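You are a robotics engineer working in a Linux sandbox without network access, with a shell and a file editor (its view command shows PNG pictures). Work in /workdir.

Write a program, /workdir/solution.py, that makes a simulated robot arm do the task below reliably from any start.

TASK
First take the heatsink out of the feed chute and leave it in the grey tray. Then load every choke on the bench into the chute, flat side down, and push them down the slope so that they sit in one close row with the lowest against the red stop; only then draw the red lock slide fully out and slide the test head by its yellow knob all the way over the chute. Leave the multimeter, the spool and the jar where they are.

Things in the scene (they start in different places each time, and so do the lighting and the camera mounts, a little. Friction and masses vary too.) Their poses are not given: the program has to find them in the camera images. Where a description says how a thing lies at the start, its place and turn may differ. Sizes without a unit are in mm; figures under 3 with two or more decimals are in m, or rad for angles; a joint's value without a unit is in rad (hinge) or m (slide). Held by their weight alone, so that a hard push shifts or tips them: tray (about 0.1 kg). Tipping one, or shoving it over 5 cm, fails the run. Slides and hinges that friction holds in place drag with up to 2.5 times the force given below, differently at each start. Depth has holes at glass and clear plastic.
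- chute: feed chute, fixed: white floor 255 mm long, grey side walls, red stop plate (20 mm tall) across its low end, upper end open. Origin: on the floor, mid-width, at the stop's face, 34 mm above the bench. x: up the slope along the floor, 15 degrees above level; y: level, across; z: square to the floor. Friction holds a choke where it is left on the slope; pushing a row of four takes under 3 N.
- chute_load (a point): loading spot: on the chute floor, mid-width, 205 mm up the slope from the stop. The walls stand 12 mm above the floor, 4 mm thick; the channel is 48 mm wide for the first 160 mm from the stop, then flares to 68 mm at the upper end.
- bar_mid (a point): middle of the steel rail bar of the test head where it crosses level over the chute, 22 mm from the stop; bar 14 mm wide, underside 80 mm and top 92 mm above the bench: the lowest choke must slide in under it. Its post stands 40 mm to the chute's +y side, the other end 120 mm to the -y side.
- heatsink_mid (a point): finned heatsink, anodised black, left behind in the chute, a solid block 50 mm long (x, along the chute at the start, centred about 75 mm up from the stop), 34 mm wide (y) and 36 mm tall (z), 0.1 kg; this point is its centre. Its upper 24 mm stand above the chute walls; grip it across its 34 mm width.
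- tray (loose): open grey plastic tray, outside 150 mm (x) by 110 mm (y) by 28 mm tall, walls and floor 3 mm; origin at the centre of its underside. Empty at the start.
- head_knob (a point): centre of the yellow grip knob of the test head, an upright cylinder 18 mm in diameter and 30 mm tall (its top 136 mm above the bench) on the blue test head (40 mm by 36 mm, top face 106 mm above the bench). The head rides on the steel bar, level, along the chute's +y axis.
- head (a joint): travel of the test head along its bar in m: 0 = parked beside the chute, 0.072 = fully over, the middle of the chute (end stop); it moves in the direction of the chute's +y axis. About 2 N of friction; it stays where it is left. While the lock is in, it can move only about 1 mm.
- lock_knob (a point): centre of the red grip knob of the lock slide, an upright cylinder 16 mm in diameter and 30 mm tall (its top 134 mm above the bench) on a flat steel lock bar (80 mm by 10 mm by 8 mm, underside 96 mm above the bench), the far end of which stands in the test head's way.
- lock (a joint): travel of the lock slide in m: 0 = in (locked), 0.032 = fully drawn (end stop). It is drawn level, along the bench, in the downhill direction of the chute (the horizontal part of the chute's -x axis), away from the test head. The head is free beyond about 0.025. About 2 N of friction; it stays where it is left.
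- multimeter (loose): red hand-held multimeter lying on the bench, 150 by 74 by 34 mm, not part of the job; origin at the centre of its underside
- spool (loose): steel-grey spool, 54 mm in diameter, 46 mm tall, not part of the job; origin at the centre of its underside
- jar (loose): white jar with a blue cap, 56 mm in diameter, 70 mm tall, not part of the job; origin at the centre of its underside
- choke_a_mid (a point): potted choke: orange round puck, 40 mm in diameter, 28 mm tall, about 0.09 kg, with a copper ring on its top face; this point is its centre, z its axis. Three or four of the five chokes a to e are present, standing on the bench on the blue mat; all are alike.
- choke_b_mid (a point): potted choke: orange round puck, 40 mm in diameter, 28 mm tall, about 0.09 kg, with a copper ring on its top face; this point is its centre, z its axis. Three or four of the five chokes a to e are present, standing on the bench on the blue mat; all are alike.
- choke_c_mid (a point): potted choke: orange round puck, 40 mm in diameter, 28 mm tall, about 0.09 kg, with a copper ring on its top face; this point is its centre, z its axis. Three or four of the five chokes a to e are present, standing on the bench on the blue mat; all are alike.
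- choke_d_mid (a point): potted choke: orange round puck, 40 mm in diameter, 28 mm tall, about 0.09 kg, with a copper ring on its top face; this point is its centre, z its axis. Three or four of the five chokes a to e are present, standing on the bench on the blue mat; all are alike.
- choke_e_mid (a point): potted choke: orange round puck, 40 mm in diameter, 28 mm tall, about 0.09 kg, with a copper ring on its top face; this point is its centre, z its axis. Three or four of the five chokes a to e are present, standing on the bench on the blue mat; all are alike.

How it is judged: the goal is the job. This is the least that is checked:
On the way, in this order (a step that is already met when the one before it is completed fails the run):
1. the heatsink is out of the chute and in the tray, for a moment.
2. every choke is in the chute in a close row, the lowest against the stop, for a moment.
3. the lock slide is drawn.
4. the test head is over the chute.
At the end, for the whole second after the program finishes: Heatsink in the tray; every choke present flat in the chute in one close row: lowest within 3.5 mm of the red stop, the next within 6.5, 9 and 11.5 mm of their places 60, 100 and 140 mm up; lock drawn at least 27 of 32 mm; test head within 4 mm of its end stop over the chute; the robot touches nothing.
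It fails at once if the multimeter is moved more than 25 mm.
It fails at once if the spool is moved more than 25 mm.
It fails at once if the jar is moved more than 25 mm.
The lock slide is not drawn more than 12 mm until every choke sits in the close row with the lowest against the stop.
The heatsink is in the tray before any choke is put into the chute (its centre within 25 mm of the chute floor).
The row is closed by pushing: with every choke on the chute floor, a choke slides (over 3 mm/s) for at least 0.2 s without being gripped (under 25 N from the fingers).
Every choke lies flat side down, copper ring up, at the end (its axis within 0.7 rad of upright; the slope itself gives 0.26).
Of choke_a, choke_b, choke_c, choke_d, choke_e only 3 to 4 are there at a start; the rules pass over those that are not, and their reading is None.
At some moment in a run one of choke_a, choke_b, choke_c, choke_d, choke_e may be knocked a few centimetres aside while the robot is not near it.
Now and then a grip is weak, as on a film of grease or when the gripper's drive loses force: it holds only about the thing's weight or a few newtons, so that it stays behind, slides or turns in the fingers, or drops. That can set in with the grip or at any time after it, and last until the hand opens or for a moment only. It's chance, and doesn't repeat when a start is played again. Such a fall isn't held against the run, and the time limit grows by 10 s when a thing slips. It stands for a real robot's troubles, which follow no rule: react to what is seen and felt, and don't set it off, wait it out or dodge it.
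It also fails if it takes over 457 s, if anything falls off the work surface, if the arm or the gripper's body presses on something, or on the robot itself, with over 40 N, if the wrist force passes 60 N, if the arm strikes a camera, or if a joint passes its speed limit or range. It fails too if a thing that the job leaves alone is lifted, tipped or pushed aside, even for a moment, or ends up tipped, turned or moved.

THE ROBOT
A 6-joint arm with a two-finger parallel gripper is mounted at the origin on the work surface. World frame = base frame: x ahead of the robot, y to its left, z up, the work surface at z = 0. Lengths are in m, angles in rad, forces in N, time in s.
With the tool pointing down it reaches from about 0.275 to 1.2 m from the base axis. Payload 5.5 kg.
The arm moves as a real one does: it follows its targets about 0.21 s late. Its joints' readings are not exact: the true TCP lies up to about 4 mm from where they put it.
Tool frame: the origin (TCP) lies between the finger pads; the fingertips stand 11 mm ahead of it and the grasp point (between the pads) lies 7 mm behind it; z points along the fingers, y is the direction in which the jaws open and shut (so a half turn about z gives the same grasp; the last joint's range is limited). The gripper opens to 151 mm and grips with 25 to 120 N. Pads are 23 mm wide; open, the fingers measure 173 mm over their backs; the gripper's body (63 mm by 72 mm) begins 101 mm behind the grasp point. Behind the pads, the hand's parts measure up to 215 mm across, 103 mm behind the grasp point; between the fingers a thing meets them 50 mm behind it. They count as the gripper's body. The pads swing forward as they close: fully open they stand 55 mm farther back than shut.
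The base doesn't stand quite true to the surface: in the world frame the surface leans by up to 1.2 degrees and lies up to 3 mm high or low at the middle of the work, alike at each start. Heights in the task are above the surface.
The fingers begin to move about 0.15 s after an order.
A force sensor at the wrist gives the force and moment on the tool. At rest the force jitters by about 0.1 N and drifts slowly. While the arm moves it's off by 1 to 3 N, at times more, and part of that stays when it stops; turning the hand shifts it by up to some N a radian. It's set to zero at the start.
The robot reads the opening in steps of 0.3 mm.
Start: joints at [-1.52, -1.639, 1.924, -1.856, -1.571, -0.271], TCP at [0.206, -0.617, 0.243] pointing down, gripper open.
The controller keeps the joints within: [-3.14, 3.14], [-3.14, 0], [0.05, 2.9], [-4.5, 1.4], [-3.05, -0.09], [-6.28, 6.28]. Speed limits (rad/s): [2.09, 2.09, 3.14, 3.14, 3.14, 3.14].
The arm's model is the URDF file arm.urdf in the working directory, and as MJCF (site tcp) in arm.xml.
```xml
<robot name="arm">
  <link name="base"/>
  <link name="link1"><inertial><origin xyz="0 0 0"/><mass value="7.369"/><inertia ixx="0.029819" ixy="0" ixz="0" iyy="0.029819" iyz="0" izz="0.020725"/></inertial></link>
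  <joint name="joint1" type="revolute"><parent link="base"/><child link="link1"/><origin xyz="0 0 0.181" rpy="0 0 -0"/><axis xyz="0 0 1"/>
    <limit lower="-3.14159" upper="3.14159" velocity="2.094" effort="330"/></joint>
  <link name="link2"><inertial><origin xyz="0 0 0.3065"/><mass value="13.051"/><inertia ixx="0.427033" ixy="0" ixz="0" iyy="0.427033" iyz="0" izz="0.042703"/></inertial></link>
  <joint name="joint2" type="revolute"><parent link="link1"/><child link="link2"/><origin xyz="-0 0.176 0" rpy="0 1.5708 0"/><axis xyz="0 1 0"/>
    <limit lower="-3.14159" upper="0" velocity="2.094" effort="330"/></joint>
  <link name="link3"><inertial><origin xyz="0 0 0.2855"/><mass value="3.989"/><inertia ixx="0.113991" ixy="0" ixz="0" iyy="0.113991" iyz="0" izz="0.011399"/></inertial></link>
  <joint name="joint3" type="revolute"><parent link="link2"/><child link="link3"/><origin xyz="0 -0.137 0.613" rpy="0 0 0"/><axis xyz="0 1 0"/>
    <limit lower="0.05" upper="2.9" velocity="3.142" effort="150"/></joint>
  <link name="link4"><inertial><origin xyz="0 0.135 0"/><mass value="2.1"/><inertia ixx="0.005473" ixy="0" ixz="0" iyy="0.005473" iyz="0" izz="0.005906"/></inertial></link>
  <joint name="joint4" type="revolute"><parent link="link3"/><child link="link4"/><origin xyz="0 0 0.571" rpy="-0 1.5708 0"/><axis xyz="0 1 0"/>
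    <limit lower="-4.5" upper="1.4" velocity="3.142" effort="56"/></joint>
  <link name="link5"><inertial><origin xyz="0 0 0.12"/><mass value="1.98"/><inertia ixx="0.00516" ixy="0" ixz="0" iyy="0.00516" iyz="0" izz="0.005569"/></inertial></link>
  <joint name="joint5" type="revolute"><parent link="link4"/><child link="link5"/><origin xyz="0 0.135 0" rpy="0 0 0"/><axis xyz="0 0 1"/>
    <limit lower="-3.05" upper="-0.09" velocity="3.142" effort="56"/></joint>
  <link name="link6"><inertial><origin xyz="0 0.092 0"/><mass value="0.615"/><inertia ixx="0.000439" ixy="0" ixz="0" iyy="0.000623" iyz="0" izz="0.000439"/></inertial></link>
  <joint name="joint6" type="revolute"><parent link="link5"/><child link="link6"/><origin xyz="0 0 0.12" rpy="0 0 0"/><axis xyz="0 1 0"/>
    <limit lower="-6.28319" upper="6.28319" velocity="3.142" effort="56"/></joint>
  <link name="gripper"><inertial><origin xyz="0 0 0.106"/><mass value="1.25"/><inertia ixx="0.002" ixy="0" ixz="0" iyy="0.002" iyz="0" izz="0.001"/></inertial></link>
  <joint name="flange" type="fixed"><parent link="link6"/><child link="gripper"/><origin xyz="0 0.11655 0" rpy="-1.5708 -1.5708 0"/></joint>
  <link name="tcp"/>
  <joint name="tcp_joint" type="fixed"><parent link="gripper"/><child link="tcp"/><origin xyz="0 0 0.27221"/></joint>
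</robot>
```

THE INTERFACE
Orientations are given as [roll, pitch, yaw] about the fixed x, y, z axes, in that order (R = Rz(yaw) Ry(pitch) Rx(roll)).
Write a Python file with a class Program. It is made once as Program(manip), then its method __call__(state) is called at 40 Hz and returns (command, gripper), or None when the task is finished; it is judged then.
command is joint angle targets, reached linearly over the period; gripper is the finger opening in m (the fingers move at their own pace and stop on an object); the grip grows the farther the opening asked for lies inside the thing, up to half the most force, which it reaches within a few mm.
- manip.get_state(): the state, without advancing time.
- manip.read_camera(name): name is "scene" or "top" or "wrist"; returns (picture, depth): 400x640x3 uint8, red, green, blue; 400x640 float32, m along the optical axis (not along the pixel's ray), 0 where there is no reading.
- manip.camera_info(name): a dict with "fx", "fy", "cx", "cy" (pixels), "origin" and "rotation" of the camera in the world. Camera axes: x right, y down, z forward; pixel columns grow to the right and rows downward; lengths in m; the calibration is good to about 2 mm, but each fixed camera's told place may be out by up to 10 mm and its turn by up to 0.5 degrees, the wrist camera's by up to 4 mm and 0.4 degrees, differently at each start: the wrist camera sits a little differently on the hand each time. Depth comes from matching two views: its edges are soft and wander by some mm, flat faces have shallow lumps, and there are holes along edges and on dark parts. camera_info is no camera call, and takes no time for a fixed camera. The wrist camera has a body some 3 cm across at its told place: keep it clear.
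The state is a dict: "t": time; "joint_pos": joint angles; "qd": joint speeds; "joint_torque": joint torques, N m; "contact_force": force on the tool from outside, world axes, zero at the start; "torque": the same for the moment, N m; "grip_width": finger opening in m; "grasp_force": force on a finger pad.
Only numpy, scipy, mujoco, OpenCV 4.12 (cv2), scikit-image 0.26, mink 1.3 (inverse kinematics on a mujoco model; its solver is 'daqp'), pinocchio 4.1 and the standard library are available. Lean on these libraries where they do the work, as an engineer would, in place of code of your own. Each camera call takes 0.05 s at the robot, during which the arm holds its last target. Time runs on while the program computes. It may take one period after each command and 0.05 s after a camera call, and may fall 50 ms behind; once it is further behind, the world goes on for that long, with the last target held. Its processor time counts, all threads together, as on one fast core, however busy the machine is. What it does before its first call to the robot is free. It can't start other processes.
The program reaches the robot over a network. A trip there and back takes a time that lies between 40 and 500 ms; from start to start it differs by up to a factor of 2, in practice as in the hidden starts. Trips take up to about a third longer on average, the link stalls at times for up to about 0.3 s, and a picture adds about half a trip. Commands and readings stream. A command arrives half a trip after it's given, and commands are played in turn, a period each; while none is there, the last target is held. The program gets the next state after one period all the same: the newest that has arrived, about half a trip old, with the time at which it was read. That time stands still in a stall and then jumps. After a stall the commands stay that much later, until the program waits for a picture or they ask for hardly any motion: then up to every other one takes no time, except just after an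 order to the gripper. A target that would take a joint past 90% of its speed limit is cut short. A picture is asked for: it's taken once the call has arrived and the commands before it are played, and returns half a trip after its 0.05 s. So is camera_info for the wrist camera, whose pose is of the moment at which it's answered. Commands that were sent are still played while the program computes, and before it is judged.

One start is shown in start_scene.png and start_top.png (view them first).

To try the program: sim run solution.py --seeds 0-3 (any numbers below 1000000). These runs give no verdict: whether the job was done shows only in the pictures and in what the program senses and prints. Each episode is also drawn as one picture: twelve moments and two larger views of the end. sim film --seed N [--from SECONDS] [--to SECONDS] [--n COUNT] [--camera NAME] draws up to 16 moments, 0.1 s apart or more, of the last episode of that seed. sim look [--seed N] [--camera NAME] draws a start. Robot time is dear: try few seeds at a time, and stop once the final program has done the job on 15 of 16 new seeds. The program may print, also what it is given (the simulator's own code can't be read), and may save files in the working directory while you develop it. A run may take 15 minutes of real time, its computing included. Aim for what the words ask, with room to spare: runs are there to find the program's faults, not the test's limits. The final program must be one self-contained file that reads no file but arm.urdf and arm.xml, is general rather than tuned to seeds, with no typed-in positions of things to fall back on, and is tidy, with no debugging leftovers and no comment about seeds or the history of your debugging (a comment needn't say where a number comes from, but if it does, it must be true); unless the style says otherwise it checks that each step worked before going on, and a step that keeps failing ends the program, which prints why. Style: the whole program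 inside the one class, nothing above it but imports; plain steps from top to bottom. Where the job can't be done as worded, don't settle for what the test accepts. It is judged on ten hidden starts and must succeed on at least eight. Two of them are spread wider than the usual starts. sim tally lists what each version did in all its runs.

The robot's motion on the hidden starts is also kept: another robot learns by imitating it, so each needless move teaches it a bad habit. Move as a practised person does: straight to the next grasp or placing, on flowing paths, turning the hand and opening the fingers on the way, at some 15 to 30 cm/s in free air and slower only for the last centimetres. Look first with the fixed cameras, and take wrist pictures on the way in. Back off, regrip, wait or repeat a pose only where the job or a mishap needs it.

View /workdir/start_scene.png

View /workdir/start_top.png

```bash
cd /workdir; ls -la; cat arm.xml; sim --help; sim run --help; sim look --help; sim film --help; nproc
```

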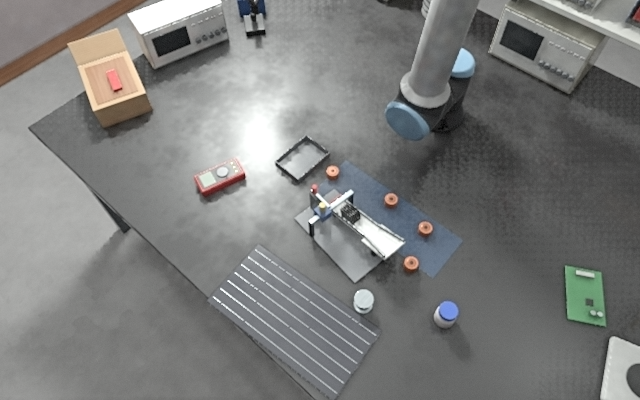

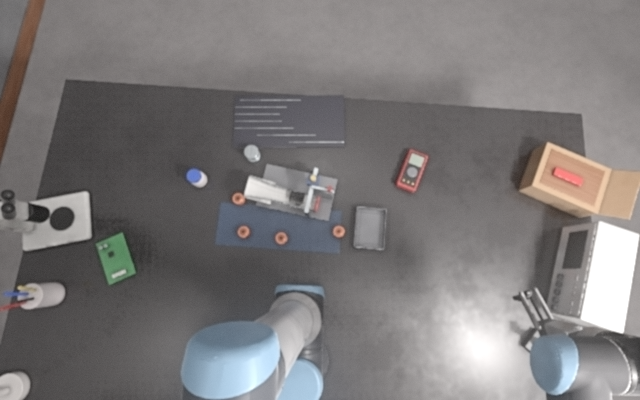

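```text
total 648
drwxr-xr-x  3 agent agent   4096 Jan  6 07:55 .
drwxr-xr-x 23 root  root    4096 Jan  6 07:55 ..
-rw-r--r--  1 agent agent   2863 Jan  1  1970 arm.urdf
-rw-r--r--  1 agent agent   1917 Jan  1  1970 arm.xml
drwxr-xr-x  2 agent agent   4096 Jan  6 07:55 pics
-rw-r--r--  1 agent agent 338426 Jan  1  1970 start_scene.png
-rw-r--r--  1 agent agent 299304 Jan  1  1970 start_top.png
<mujoco model="arm">
  <compiler angle="radian" eulerseq="XYZ"/>
  <worldbody>
    <body name="link1" pos="0 0 0.181" euler="0 0 -0">
      <joint name="joint1" axis="0 0 1" range="-3.14159 3.14159" armature="7.42"/>
      <inertial pos="0 0 0" mass="7.369" fullinertia="0.029819 0.029819 0.020725 0 0 0"/>
      <body name="link2" pos="-0 0.176 0" euler="0 1.5708 0">
        <joint name="joint2" axis="0 1 0" range="-3.14159 0" armature="7.43"/>
        <inertial pos="0 0 0.3065" mass="13.051" fullinertia="0.427033 0.427033 0.042703 0 0 0"/>
        <body name="link3" pos="0 -0.137 0.613" euler="0 0 0">
          <joint name="joint3" axis="0 1 0" range="0.05 2.9" armature="2.79"/>
          <inertial pos="0 0 0.2855" mass="3.989" fullinertia="0.113991 0.113991 0.011399 0 0 0"/>
          <body name="link4" pos="0 0 0.571" euler="-0 1.5708 0">
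            <joint name="joint4" axis="0 1 0" range="-4.5 1.4" armature="0.85"/>
            <inertial pos="0 0.135 0" mass="2.1" fullinertia="0.005473 0.005473 0.005906 0 0 0"/>
            <body name="link5" pos="0 0.135 0" euler="0 0 0">
              <joint name="joint5" axis="0 0 1" range="-3.05 -0.09" armature="0.842"/>
              <inertial pos="0 0 0.12" mass="1.98" fullinertia="0.00516 0.00516 0.005569 0 0 0"/>
              <body name="link6" pos="0 0 0.12" euler="0 0 0">
                <joint name="joint6" axis="0 1 0" range="-6.28319 6.28319" armature="0.833"/>
                <inertial pos="0 0.092 0" mass="0.615" fullinertia="0.000439 0.000623 0.000439 0 0 0"/>
                <body name="gripper" pos="0 0.11655 0" euler="-1.5708 -1.5708 0">
                  <inertial pos="0 0 0.106" mass="1.25" diaginertia="0.002 0.002 0.001"/>
                  <site name="tcp" pos="0 0 0.27221"/>
                </body>
              </body>
            </body>
          </body>
        </body>
      </body>
    </body>
  </worldbody>
</mujoco>usage: sim [-h] {run,look,film,tally} ...

positional arguments:
  {run,look,film,tally}

options:
  -h, --help            show this help message and exit
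usage: sim run [-h] [--seeds SEEDS] [--film] program

positional arguments:
  program

options:
  -h, --help     show this help message and exit
  --seeds SEEDS
  --film
usage: sim look [-h] [--seed SEED] [--camera CAMERA]

options:
  -h, --help       show this help message and exit
  --seed SEED
  --camera CAMERA
usage: sim film [-h] [--seed SEED] [--from START] [--to STOP] [--n N]
                [--camera CAMERA]

options:
  -h, --help       show this help message and exit
  --seed SEED
  --from START
  --to STOP
  --n N
  --camera CAMERA
4
```

```bash
cd /workdir; for s in 1 2 3; do sim look --seed $s; done; sim look --seed 1 --camera wrist; sim look --seed 1 --camera top; ls pics; sim tally
```

```text
picture: /workdir/pics/look_1.png
picture: /workdir/pics/look_2.png
picture: /workdir/pics/look_3.png
picture: /workdir/pics/look_4.png
picture: /workdir/pics/look_5.png
look_1.png
look_2.png
look_3.png
look_4.png
look_5.png
no runs yet
```

View /workdir/pics/look_1.png

View /workdir/pics/look_2.png

View /workdir/pics/look_3.png

View /workdir/pics/look_4.png

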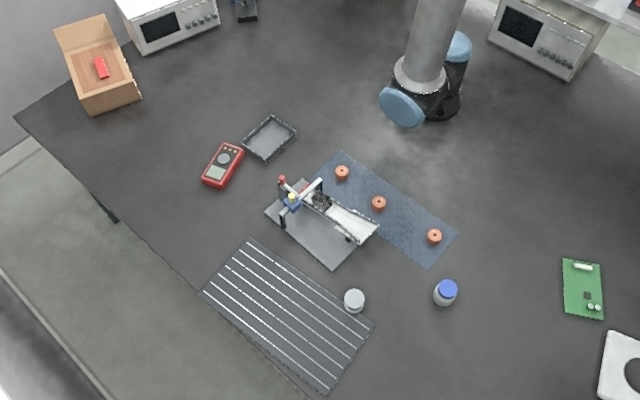

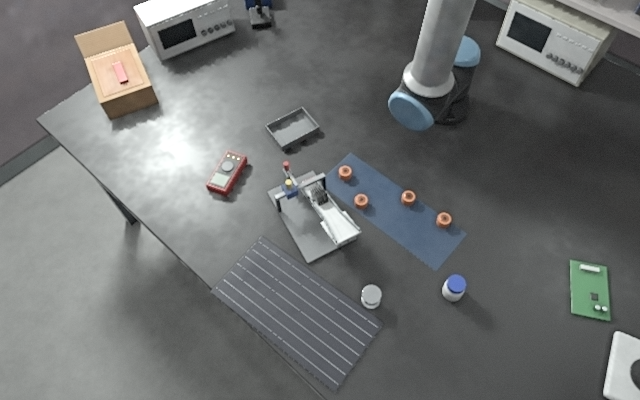

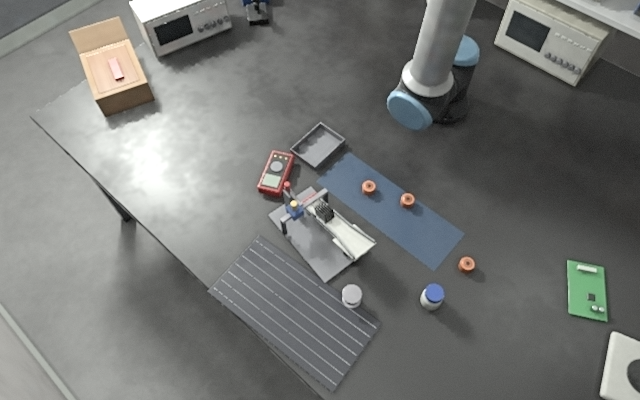

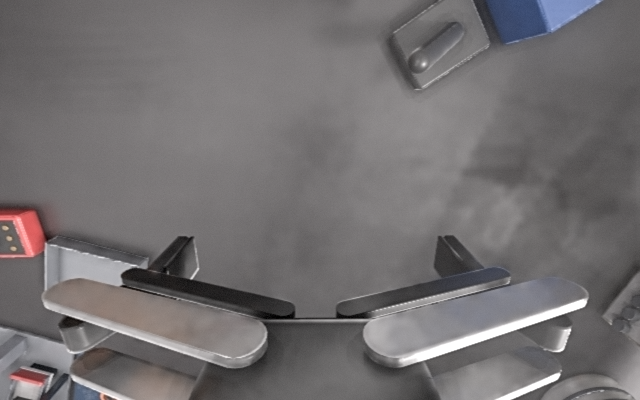

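```bash
mkdir -p /workdir/dev; cd /workdir; cat > dev/probe0.py <<'E'
import numpy as np, pickle, time
class Program:
    def __init__(s, manip):
        s.m=manip; s.g=s.run()
    def run(s):
        d={}
        st=s.m.get_state(); print(st)
        for c in ('scene','top','wrist'):
            d[c]=(s.m.read_camera(c), s.m.camera_info(c)); print(c,d[c][1], s.m.get_state()['t'])
        d['st']=st
        pickle.dump(d,open('/workdir/dev/p0_%d.pkl'%(time.time()*1000%1e8),'wb'))
        q=np.array(st['joint_pos'])
        for i in range(60):
            if i%3==0: print(i,s.st['t'],s.st['grip_width'])
            yield q,0.05
    def __call__(s,st):
        s.st=st
        return next(s.g,None)
E
sim run dev/probe0.py --seeds 0; ls dev pics
```

```text
seed 0: ran (4.98 s)
  peaks (forces smoothed over 0.04 s; joint_speed as a share of its limit): {'wrist_N': 0.23, 'joint_speed': 0.0}
  printed:
    {'t': 0.0, 'joint_pos': array([-1.52000937, -1.63870503,  1.9242179 , -1.85629629, -1.57079857,
           -0.2710245 ]), 'qd': array([ 0.00155325, -0.00096595, -0.00312147, -0.00155758, -0.00220918,
           -0.00012978]), 'joint_torque': array([ 4.20887260e-01, -4.08258509e+01, -4.71167523e+01, -4.58590003e+00,
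            1.33055390e-02,  2.19647017e-02]), 'contact_force': array([0., 0., 0.]), 'torque': array([-6.36332366e-05, -8.95339968e-04,  5.41600458e-04]), 'grasp_force': 0.0, 'grip_width': 0.150732}
    scene {'fx': 492.3920232543379, 'fy': 492.3920232543379, 'cx': 328.84339404885094, 'cy': 184.04530397299902, 'origin': array([1.12037031, 0.50698023, 1.33374871]), 'rotation': array([-2.57796368, -0.00687706,  2.31217819])} 0.3917
    top {'fx': 336.23555597862816, 'fy': 336.23555597862816, 'cx': 321.245796675074, 'cy': 198.12964303674366, 'origin': array([ 0.34206002, -0.02609472,  1.21659126]), 'rotation': array([-2.95287717, -0.00885521, -1.58091447])} 0.95
    wrist {'fx': 300.1841250298297, 'fy': 300.1841250298297, 'cx': 317.04144032843516, 'cy': 201.45010807432078, 'origin': array([ 0.23680151, -0.70344531,  0.45505533]), 'rotation': array([ 2.79056406e+00,  3.07544361e-04, -2.81967887e+00])} 1.8333
    0 0.0 0.150732
    3 1.9083 0.150732
    6 1.9833 0.150732
    9 2.05 0.150732
    12 2.1333 0.150732
    15 2.2083 0.150732
    18 2.2833 0.150732
    21 2.3583 0.148836
    24 2.4333 0.140936
    27 2.5083 0.130824
    30 2.5833 0.11881599999999999
    33 2.6583 0.10491199999999999
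    36 2.7333 0.089428
    39 2.8083 0.076472
    42 2.8833 0.064464
    45 2.9417 0.055299999999999995
    48 3.0333 0.049928
    51 3.1083 0.049928
    54 3.1833 0.049928
    57 3.2583 0.049928
seed 0 drawn, picture: /workdir/pics/film_1_0.png
1 run
dev:
p0_22345797.pkl
probe0.py

pics:
film_1_0.png
look_1.png
look_2.png
look_3.png
look_4.png
look_5.png
```

```bash
cd /workdir; cat > dev/lib.py <<'E'
import numpy as np, pickle, mujoco, cv2
from scipy.spatial.transform import Rotation as Rot
np.set_printoptions(precision=4,suppress=True,linewidth=160)
M=mujoco.MjModel.from_xml_path('/workdir/arm.xml'); D=mujoco.MjData(M)
def fk(q):
    D.qpos[:]=q; mujoco.mj_kinematics(M,D); return D.site_xpos[0].copy(), D.site_xmat[0].reshape(3,3).copy()
def cloud(dep,ci):
    v,u=np.mgrid[:400,:640]
    P=np.stack([(u-ci['cx'])/ci['fx']*dep,(v-ci['cy'])/ci['fy']*dep,dep],-1)
    return P@Rot.from_euler('xyz',ci['rotation']).as_matrix().T+ci['origin']
E
cat > dev/a0.py <<'E'
from lib import *
import glob
d=pickle.load(open(glob.glob('p0_*')[0],'rb'))
p,R=fk(d['st']['joint_pos']); print(p,R)
ci=d['wrist'][1]; print(R.T@(ci['origin']-p), R.T@Rot.from_euler('xyz',ci['rotation']).as_matrix())
rows=[]
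for c,(x,y) in (('scene',(260,120)),('top',(190,130))):
    (im,dep),ci=d[c]; P=cloud(dep,ci)
    z=cv2.applyColorMap(np.clip((P[...,2]+0.02)/0.16*255,0,255).astype(np.uint8),cv2.COLORMAP_TURBO); z[dep==0]=0
    rows.append(np.hstack([cv2.resize(a[y:y+180,x:x+220],None,fx=4,fy=4,interpolation=cv2.INTER_NEAREST) for a in (im[...,::-1],z)]))
cv2.imwrite('o.png',np.vstack(rows))
(im,dep),ci=d['wrist']; P=(cloud(dep,ci)-p)@R
for uv in [(187,240),(190,260),(445,240),(200,290),(150,310),(320,350)]: print(uv,P[uv[1],uv[0]])
E
cd dev; python a0.py
```

View /workdir/dev/o.png

View /workdir/pics/film_1_0.png

```text
[ 0.2056 -0.6166  0.243 ] [[ 0.3163 -0.9487 -0.    ]
 [-0.9487 -0.3163  0.    ]
 [-0.      0.     -1.    ]]
[ 0.0922 -0.0022 -0.2121] [[ 0.0001 -0.939  -0.3438]
 [ 1.      0.0002 -0.0003]
 [ 0.0003 -0.3438  0.939 ]]
(187, 240) [ 0.0089 -0.08   -0.0515]
(190, 260) [ 0.0021 -0.0746 -0.063 ]
(445, 240) [ 0.0066  0.0764 -0.0471]
(200, 290) [ 0.0099 -0.0539 -0.101 ]
(150, 310) [ 0.0177 -0.0629 -0.1232]
(320, 350) [ 0.0139 -0.0012 -0.1375]
```

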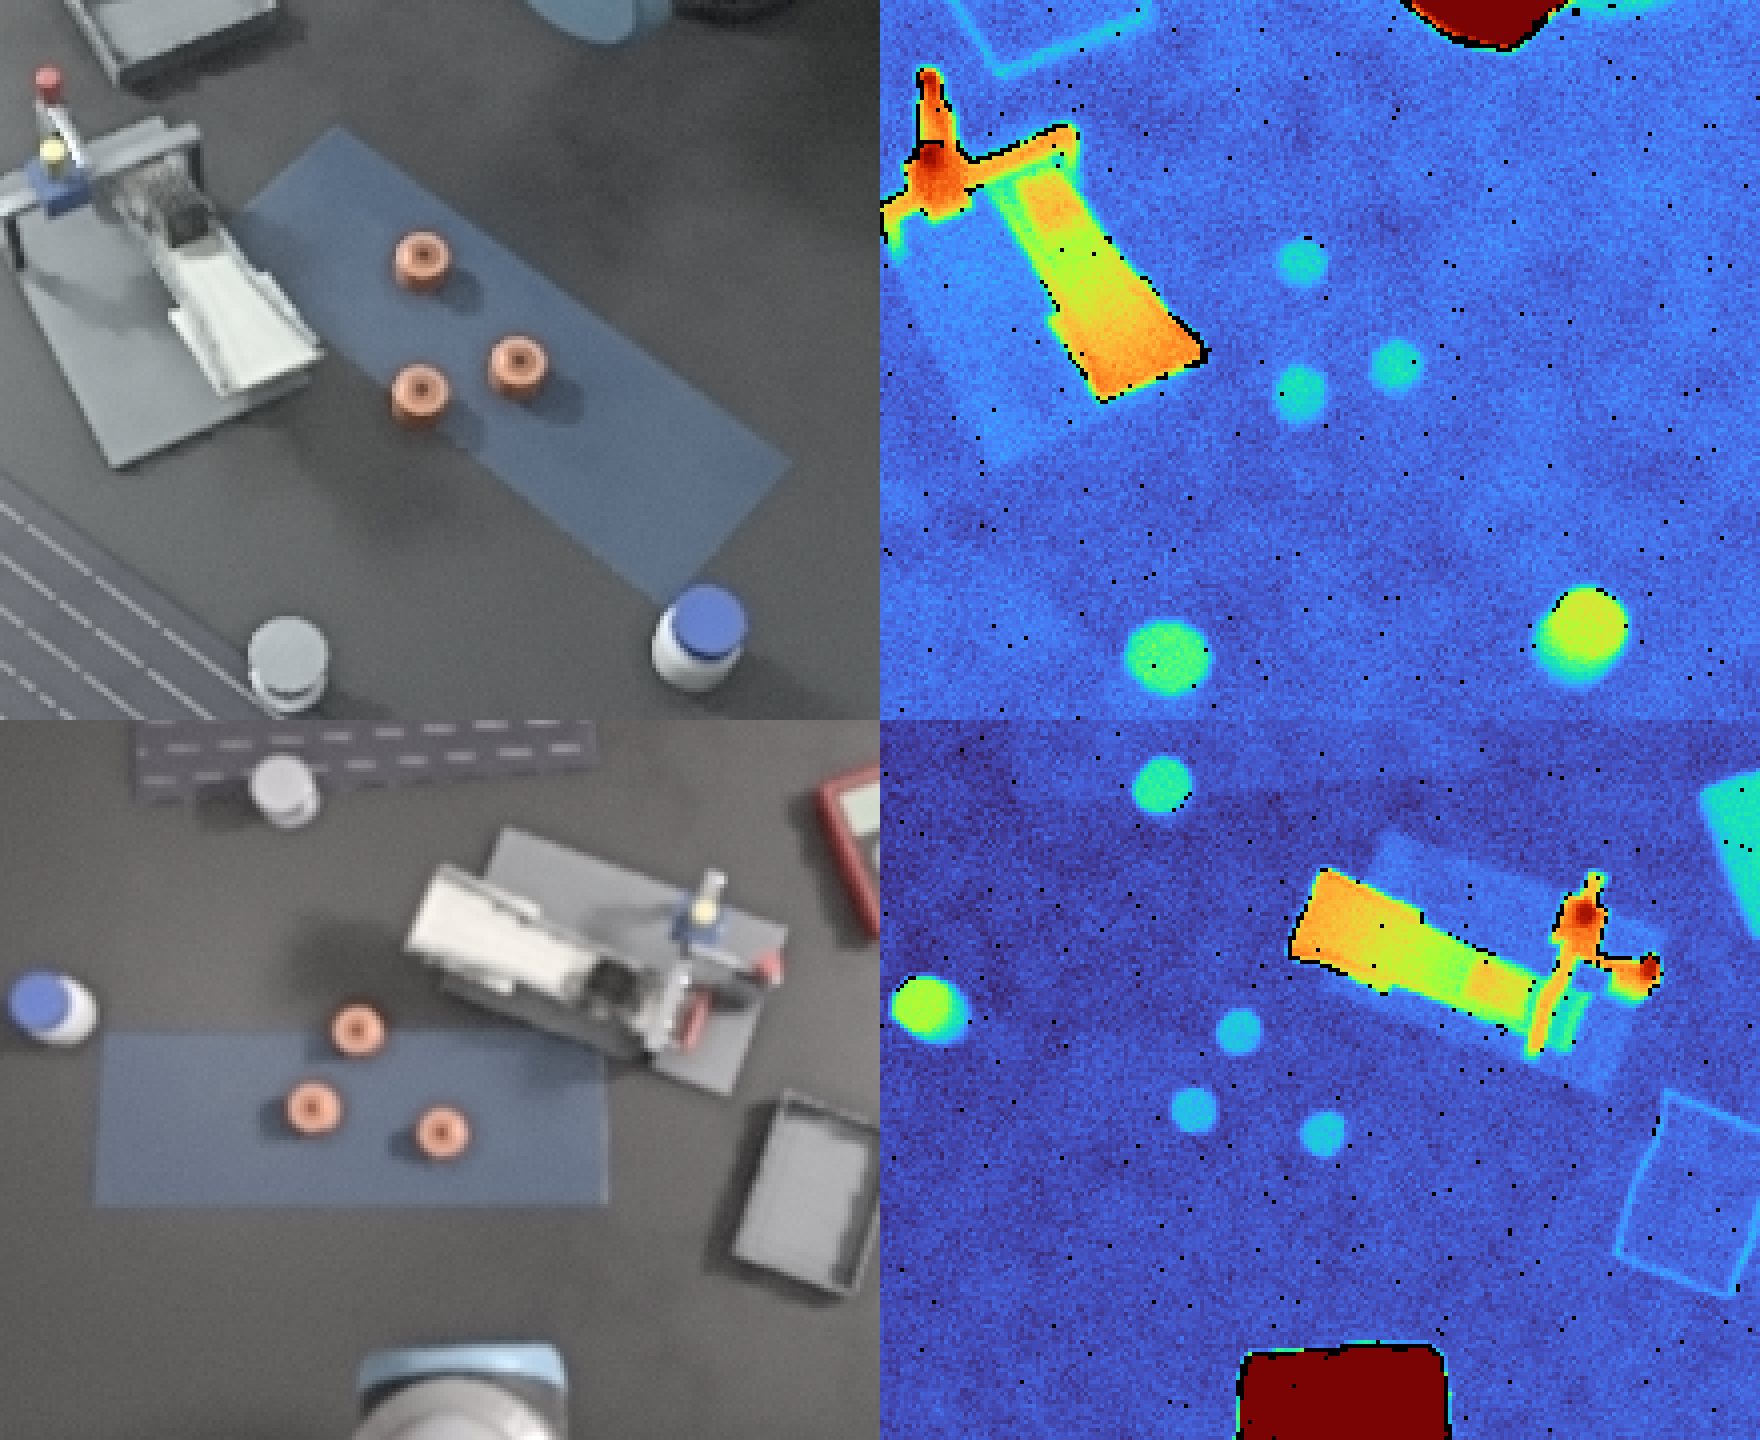

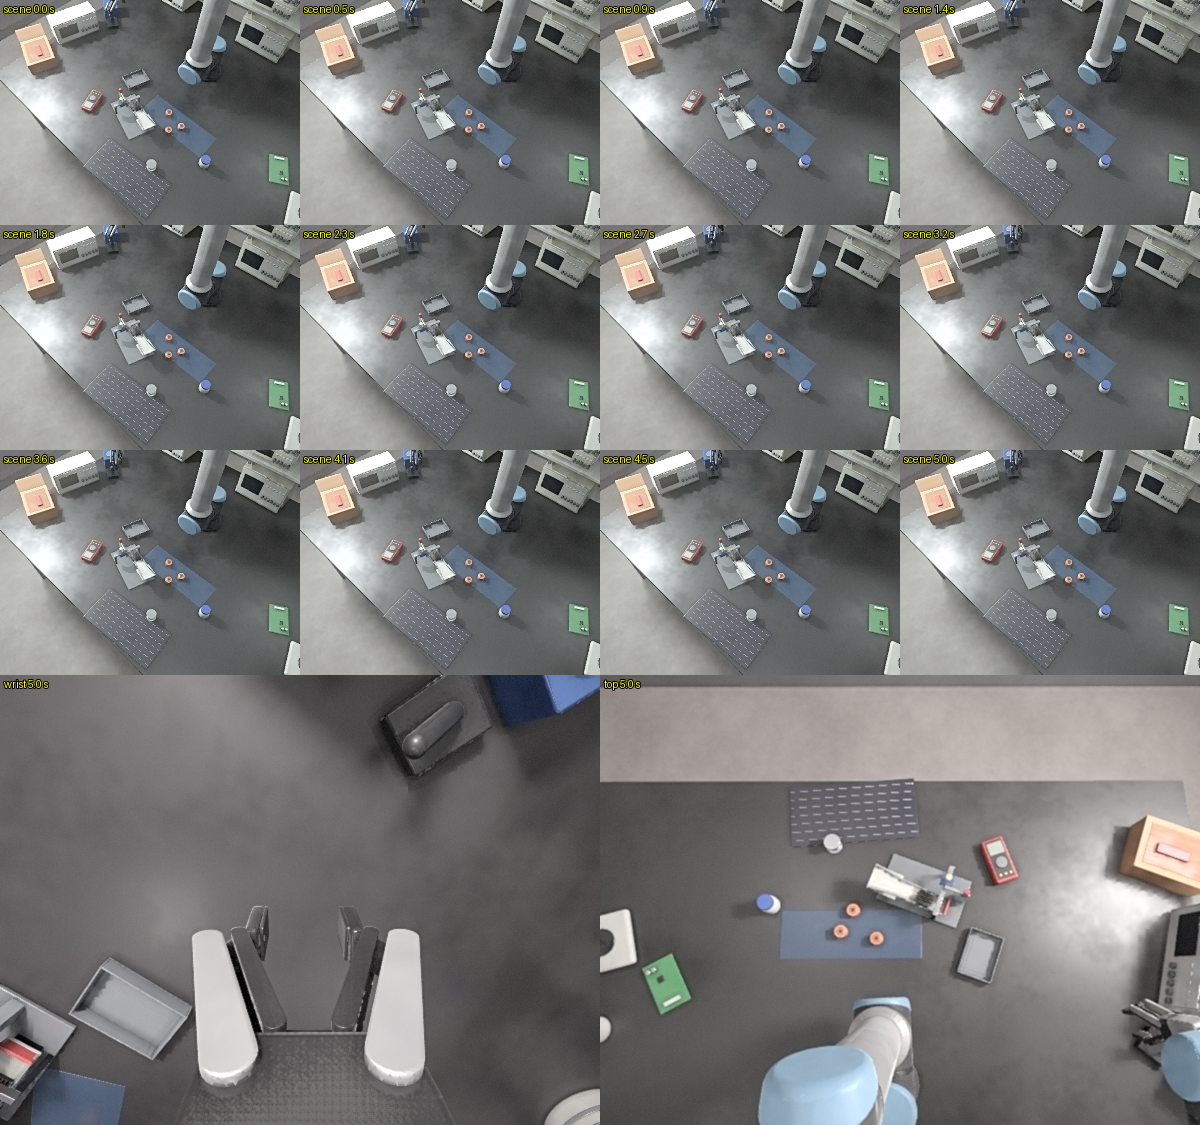

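```bash
cd /workdir/dev; cat > a1.py <<'E'
from lib import *
import glob
d=pickle.load(open(glob.glob('p0_*')[0],'rb'))
(im,dep),ci=d['top']; P=cloud(dep,ci)
for n,(u,v) in dict(yel=(705,193),red=(768,247),top=(432,187),hs=(610,262),ch=(442,412),tray=(810,470)).items(): print(n,P[130+v//4,190+u//4])
E
python a1.py
cat > probe1.py <<'E'
import numpy as np, pickle, time, mujoco, mink
from scipy.spatial.transform import Rotation as Rot
class Program:
    def __init__(s, manip):
        s.m=manip; s.g=s.run(); s.M=mujoco.MjModel.from_xml_path('arm.xml'); s.c=mink.Configuration(s.M)
        s.task=mink.FrameTask('tcp','site',1.0,1.0); s.log=[]
    def ik(s,p):
        R=Rot.from_euler('ZYX',[p[3],-p[4],np.pi]).as_matrix()
        s.task.set_target(mink.SE3.from_rotation_and_translation(mink.SO3.from_matrix(R),p[:3]))
        for i in range(3): s.c.integrate_inplace(mink.solve_ik(s.c,[s.task],1.0,'daqp',1e-9),1.0)
        return s.c.q
    def go(s,p,w,T):
        p=np.array(p); n=int(T*40)
        for i in range(1,n+1):
            u=i/n; u=u*u*(3-2*u); q=s.ik(s.p+(p-s.p)*u); yield q,w
        s.p=p
        for i in range(30): yield q,w
    def snap(s,*cs):
        d={c:(s.m.read_camera(c), s.m.camera_info(c)) for c in cs}; d['st']=s.m.get_state(); d['p']=s.p; s.shots.append(d)
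    def run(s):
        s.shots=[]
        s.c.update(s.st['joint_pos']); T=s.c.get_transform_frame_to_world('tcp','site'); R=T.rotation().as_matrix()
        s.p=np.r_[T.translation(),np.arctan2(R[1,0],R[0,0]),0]
        s.snap('top','scene','wrist')
        P=eval(open('/workdir/dev/poses.txt').read())
        for p,w,T in P:
            yield from s.go(p,w,T); s.snap('wrist','scene')
        pickle.dump((s.shots,s.log),open('/workdir/dev/p1.pkl','wb'))
    def __call__(s,st):
        s.st=st
        r=next(s.g,None)
        if r: s.log.append((st,r))
        return r
E
```

```text
yel [ 0.6159 -0.1873  0.1323]
red [ 0.5719 -0.2391  0.1298]
top [0.6352 0.0411 0.0916]
hs [ 0.5686 -0.1098  0.0838]
ch [0.4447 0.0375 0.0247]
tray [ 0.3936 -0.2919 -0.0018]
```

```bash
cd /workdir; cat > dev/poses.txt <<'E'
[([0.55,-0.15,0.25,1.15,0],0.07,3),
([0.57,-0.11,0.17,1.15,0],0.06,1),
([0.60,-0.04,0.16,1.15,0.262],0.04,1),
([0.60,-0.04,0.16,1.15,0.0],0.0,1),
([0.445,0.0375,0.13,1.15,0.0],0.07,1.5),
([0.445,0.0375,0.08,1.15,0.0],0.1,1.),
([0.394,-0.29,0.2,1.15,0.0],0.034,2.5),
]
E
sim run dev/probe1.py --seeds 0; cd dev; cat > a2.py <<'E'
from lib import *
S,L=pickle.load(open('p1.pkl','rb'))
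ims=[]
for d in S:
    p,R=fk(d['st']['joint_pos']);(im,dep),ci=d['wrist']
    print(p-d['p'][:3],d['st']['grip_width'],R.T@(ci['origin']-p), Rot.from_matrix(R.T@Rot.from_euler('xyz',ci['rotation']).as_matrix()).as_euler('xyz'),d['st']['contact_force'])
    P=cloud(dep,ci)
    z=cv2.applyColorMap(np.clip((P[...,2]+0.02)/0.18*255,0,255).astype(np.uint8),cv2.COLORMAP_TURBO); z[dep==0]=0
    ims.append(np.hstack([im[...,::-1],z]))
cv2.imwrite('o.png',np.vstack(ims[1:4]));cv2.imwrite('o2.png',np.vstack(ims[4:]))
E
python a2.py
```

View /workdir/dev/o.png

View /workdir/dev/o2.png

```text
seed 0: ran (29.95 s)
  peaks (forces smoothed over 0.04 s; joint_speed as a share of its limit): {'wrist_N': 0.69, 'joint_speed': 0.25}
seed 0 drawn, picture: /workdir/pics/film_2_0.png
1 run
[-0. -0.  0.] 0.150732 [ 0.0922 -0.0022 -0.2121] [-0.351  -0.0003  1.5707] [ 0.0467 -0.01   -0.0785]
[-0.  0. -0.] 0.07015199999999999 [ 0.0922 -0.0022 -0.212 ] [-0.351  -0.0003  1.5707] [-3.0396 -4.7743 -0.1653]
[ 0. -0.  0.] 0.060039999999999996 [ 0.0922 -0.0022 -0.212 ] [-0.351  -0.0003  1.5707] [-3.1271 -4.8737  0.1574]
[-0. -0. -0.] 0.040132 [ 0.0922 -0.0022 -0.212 ] [-0.351  -0.0003  1.5707] [-2.9964 -4.5857 -0.7689]
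[-0.  0. -0.] 0.0 [ 0.0922 -0.0022 -0.2121] [-0.351  -0.0003  1.5707] [-3.2105 -4.789   0.184 ]
[-0.  0. -0.] 0.07015199999999999 [ 0.0922 -0.0022 -0.212 ] [-0.351  -0.0003  1.5707] [-2.6485 -4.7584 -0.0085]
[-0. -0.  0.] 0.099856 [ 0.0922 -0.0022 -0.212 ] [-0.351  -0.0003  1.5707] [-3.0911 -4.5243  0.0488]
[ 0. -0.  0.] 0.034128 [ 0.0922 -0.0022 -0.212 ] [-0.351  -0.0003  1.5707] [-2.9509 -4.5691  0.0113]
```

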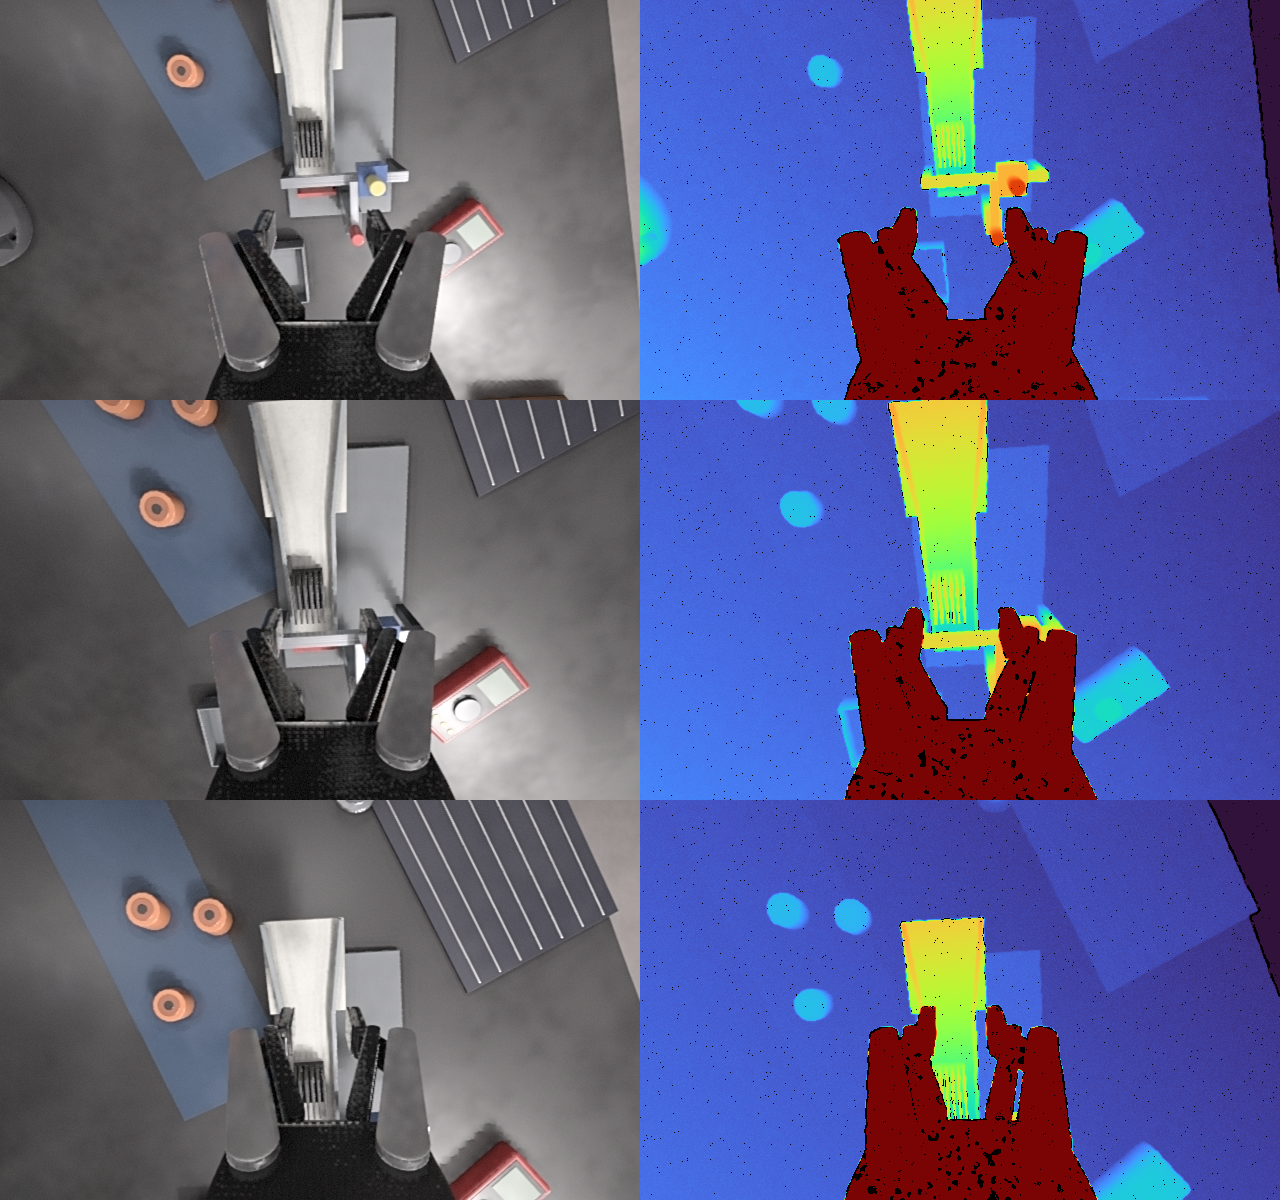

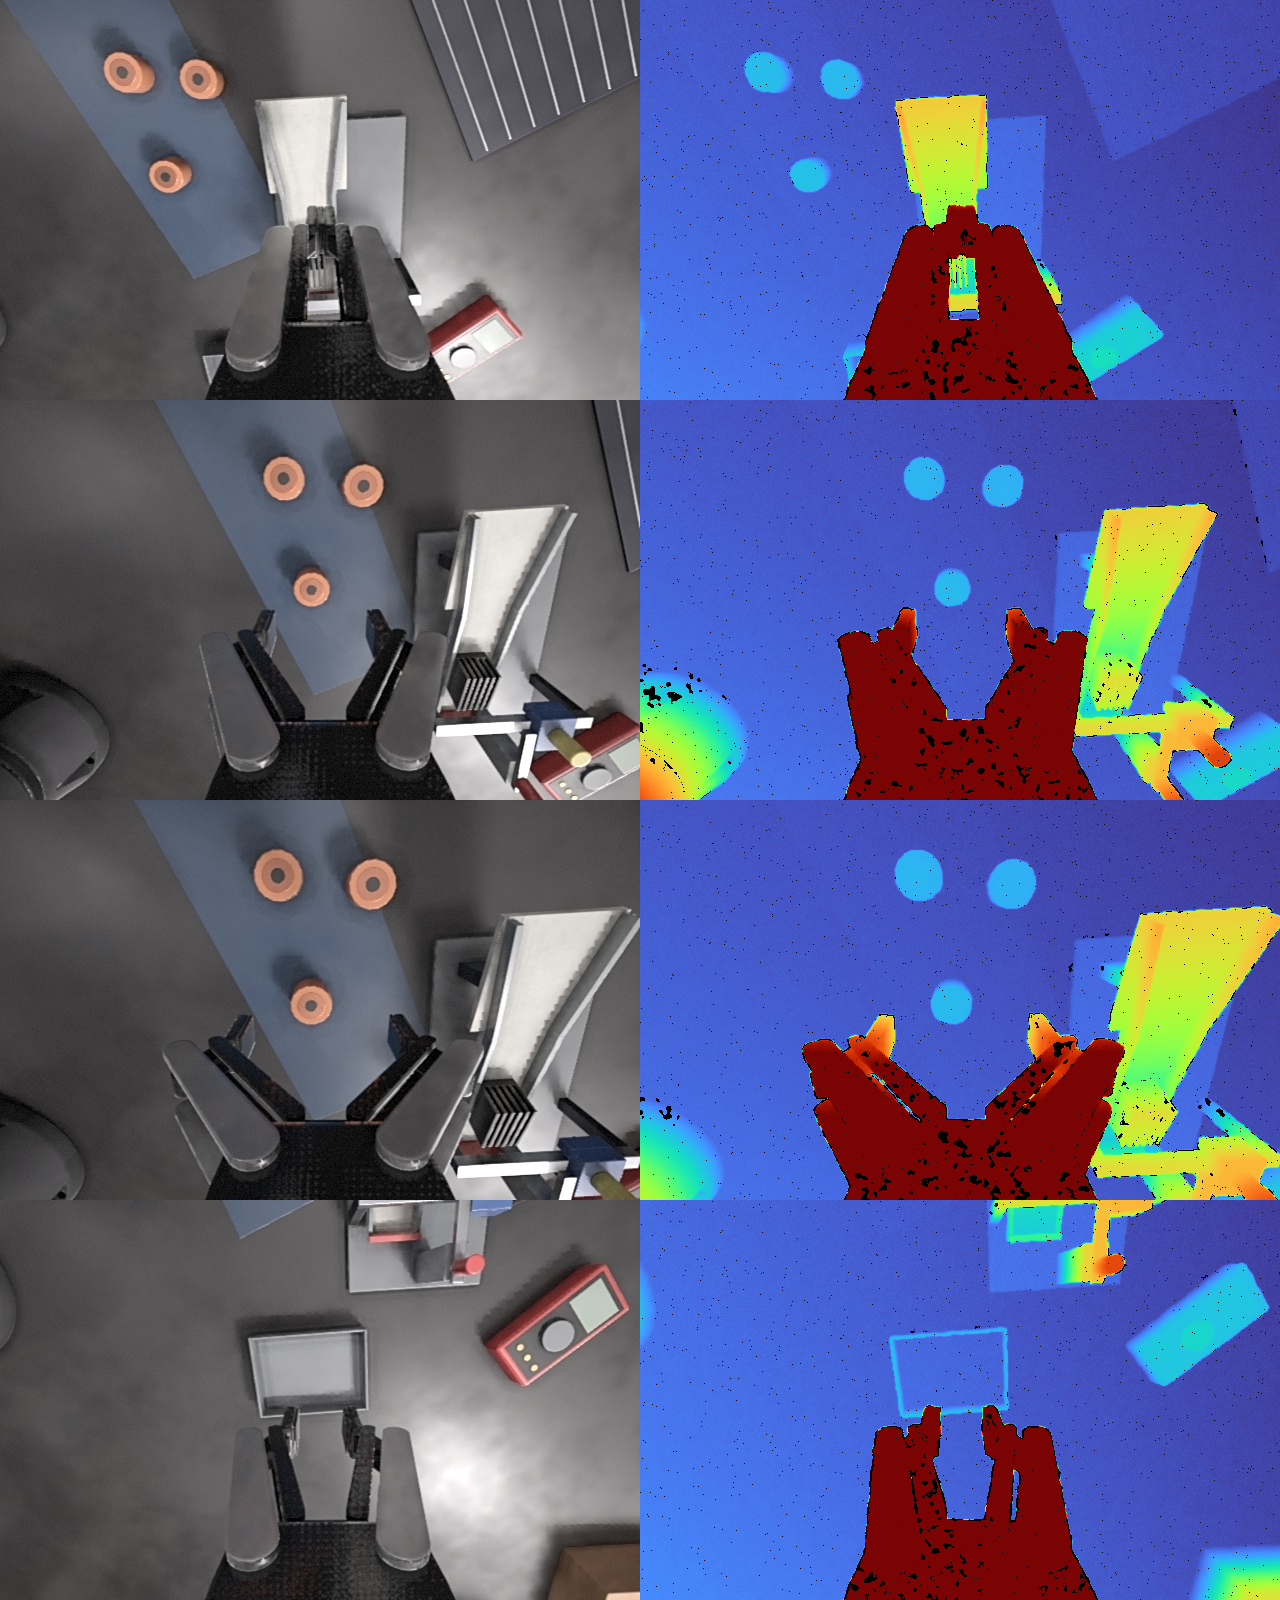

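```bash
cd /workdir/dev; python -c "import matplotlib; print(matplotlib.__version__)"; cat > a3.py <<'E'
from lib import *
S,L=pickle.load(open('p1.pkl','rb'))
def plot(X,Y,C,xr,yr,sc):
    W,H=int((xr[1]-xr[0])*sc),int((yr[1]-yr[0])*sc); im=np.full((H,W,3),40,np.uint8)
    for x in range(xr[0],xr[1],10):
        cv2.line(im,(int((x-xr[0])*sc),0),(int((x-xr[0])*sc),H),(70,70,70) if x%50 else (130,130,130))
    for y in range(yr[0],yr[1],10):
        cv2.line(im,(0,int((yr[1]-y)*sc)),(W,int((yr[1]-y)*sc)),(70,70,70) if y%50 else (130,130,130))
    u=((X-xr[0])*sc).astype(int); v=((yr[1]-Y)*sc).astype(int); k=(u>=0)&(u<W-1)&(v>=0)&(v<H-1)
    for a in (0,1):
        for b in (0,1): im[v[k]+a,u[k]+b]=C[k]
    for x in range(xr[0],xr[1],10):
        if x%50==0: cv2.putText(im,str(x),(int((x-xr[0])*sc),12),0,.4,(0,255,255))
    for y in range(yr[0],yr[1],10):
        if y%50==0: cv2.putText(im,str(y),(0,int((yr[1]-y)*sc)),0,.4,(0,255,255))
    return im
def cm(z,a,b): return cv2.applyColorMap(np.clip((z-a)/(b-a)*255,0,255).astype(np.uint8)[:,None],cv2.COLORMAP_TURBO)[:,0]
if __name__=='__main__':
  rows=[]
  for i in (4,3,1,0):
    d=S[i];p,R=fk(d['st']['joint_pos']);(im,dep),ci=d['wrist']
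    P=((cloud(dep,ci)-p)@R)[dep>0]*1000; P=P[(P[:,2]<25)&(abs(P[:,0])<50)]
    rows.append(np.hstack([plot(P[:,1],P[:,2],cm(P[:,0],-20,40),(-120,120),(-120,30),3),plot(P[:,0],P[:,2],cm(P[:,1],-80,80),(-50,50),(-120,30),3)]))
  cv2.imwrite('o.png',np.vstack([np.hstack(rows[:2]),np.hstack(rows[2:])]))
  for i,d in enumerate(S):
    for c in d:
      if c not in('top','scene','wrist'):continue
      (im,dep),ci=d[c];P=cloud(dep,ci)[dep>0]; P=P[(abs(P[:,0]-.5)<.3)&(abs(P[:,1])<.5)]
      if len(P)<3000: continue
      A=np.c_[P[:,0]-.55,P[:,1],np.ones(len(P))]; k=abs(P[:,2])<.02
      for t in (.01,.005,.004,.003): 
        co=np.linalg.lstsq(A[k],P[k,2],rcond=None)[0]; k=abs(A@co-P[:,2])<t
      print(i,c,np.degrees(co[:2]),co[2]*1000,(A@co-P[:,2])[k].std()*1000)
E
python a3.py
```

View /workdir/dev/o.png

```text
0 top [-0.2326 -0.3537] -5.906041257309244 1.5855569467493924
0 scene [-0.368 -0.081] -0.07182757194381048 1.6454918744543667
0 wrist [-0.1437  0.2798] 3.309996907740673 0.8665956060199111
1 wrist [-1.0188 -0.308 ] -3.6762313190183344 0.9614706050336127
1 scene [-0.4141 -0.095 ] 0.08956621980941389 1.6469367982118253
2 wrist [-1.0142 -0.3301] -3.3718793039983765 0.8854731633426774
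2 scene [-0.4065 -0.0908] 0.04820676553326231 1.642958457916926
3 wrist [-0.9746 -0.3131] -4.314689792447674 0.9120123793433195
3 scene [-0.4016 -0.0667] -0.03591554355925043 1.6468039509071708
4 wrist [-1.008  -0.4171] -3.071433043186217 0.8867761702115945
4 scene [-0.4554 -0.0735] -0.10314015548013669 1.6516202185254336
5 wrist [-0.9938 -0.4371] -5.180969469495034 0.8933098180135041
5 scene [-0.453  -0.1001] 0.11271846271322328 1.636388322226006
6 wrist [-1.0675 -0.4836] -5.219982497192321 0.7991667646386301
6 scene [-0.4067 -0.0747] 0.026520538744727033 1.6408557633065228
7 wrist [-1.054  -0.1818] -4.855246655839589 1.019870136283412
7 scene [-0.3899 -0.0937] 0.07066281380533224 1.6484165236588417
Traceback (most recent call last):
  File "<string>", line 1, in <module>
    import matplotlib; print(matplotlib.__version__)
    ^^^^^^^^^^^^^^^^^
ModuleNotFoundError: No module named 'matplotlib'
```

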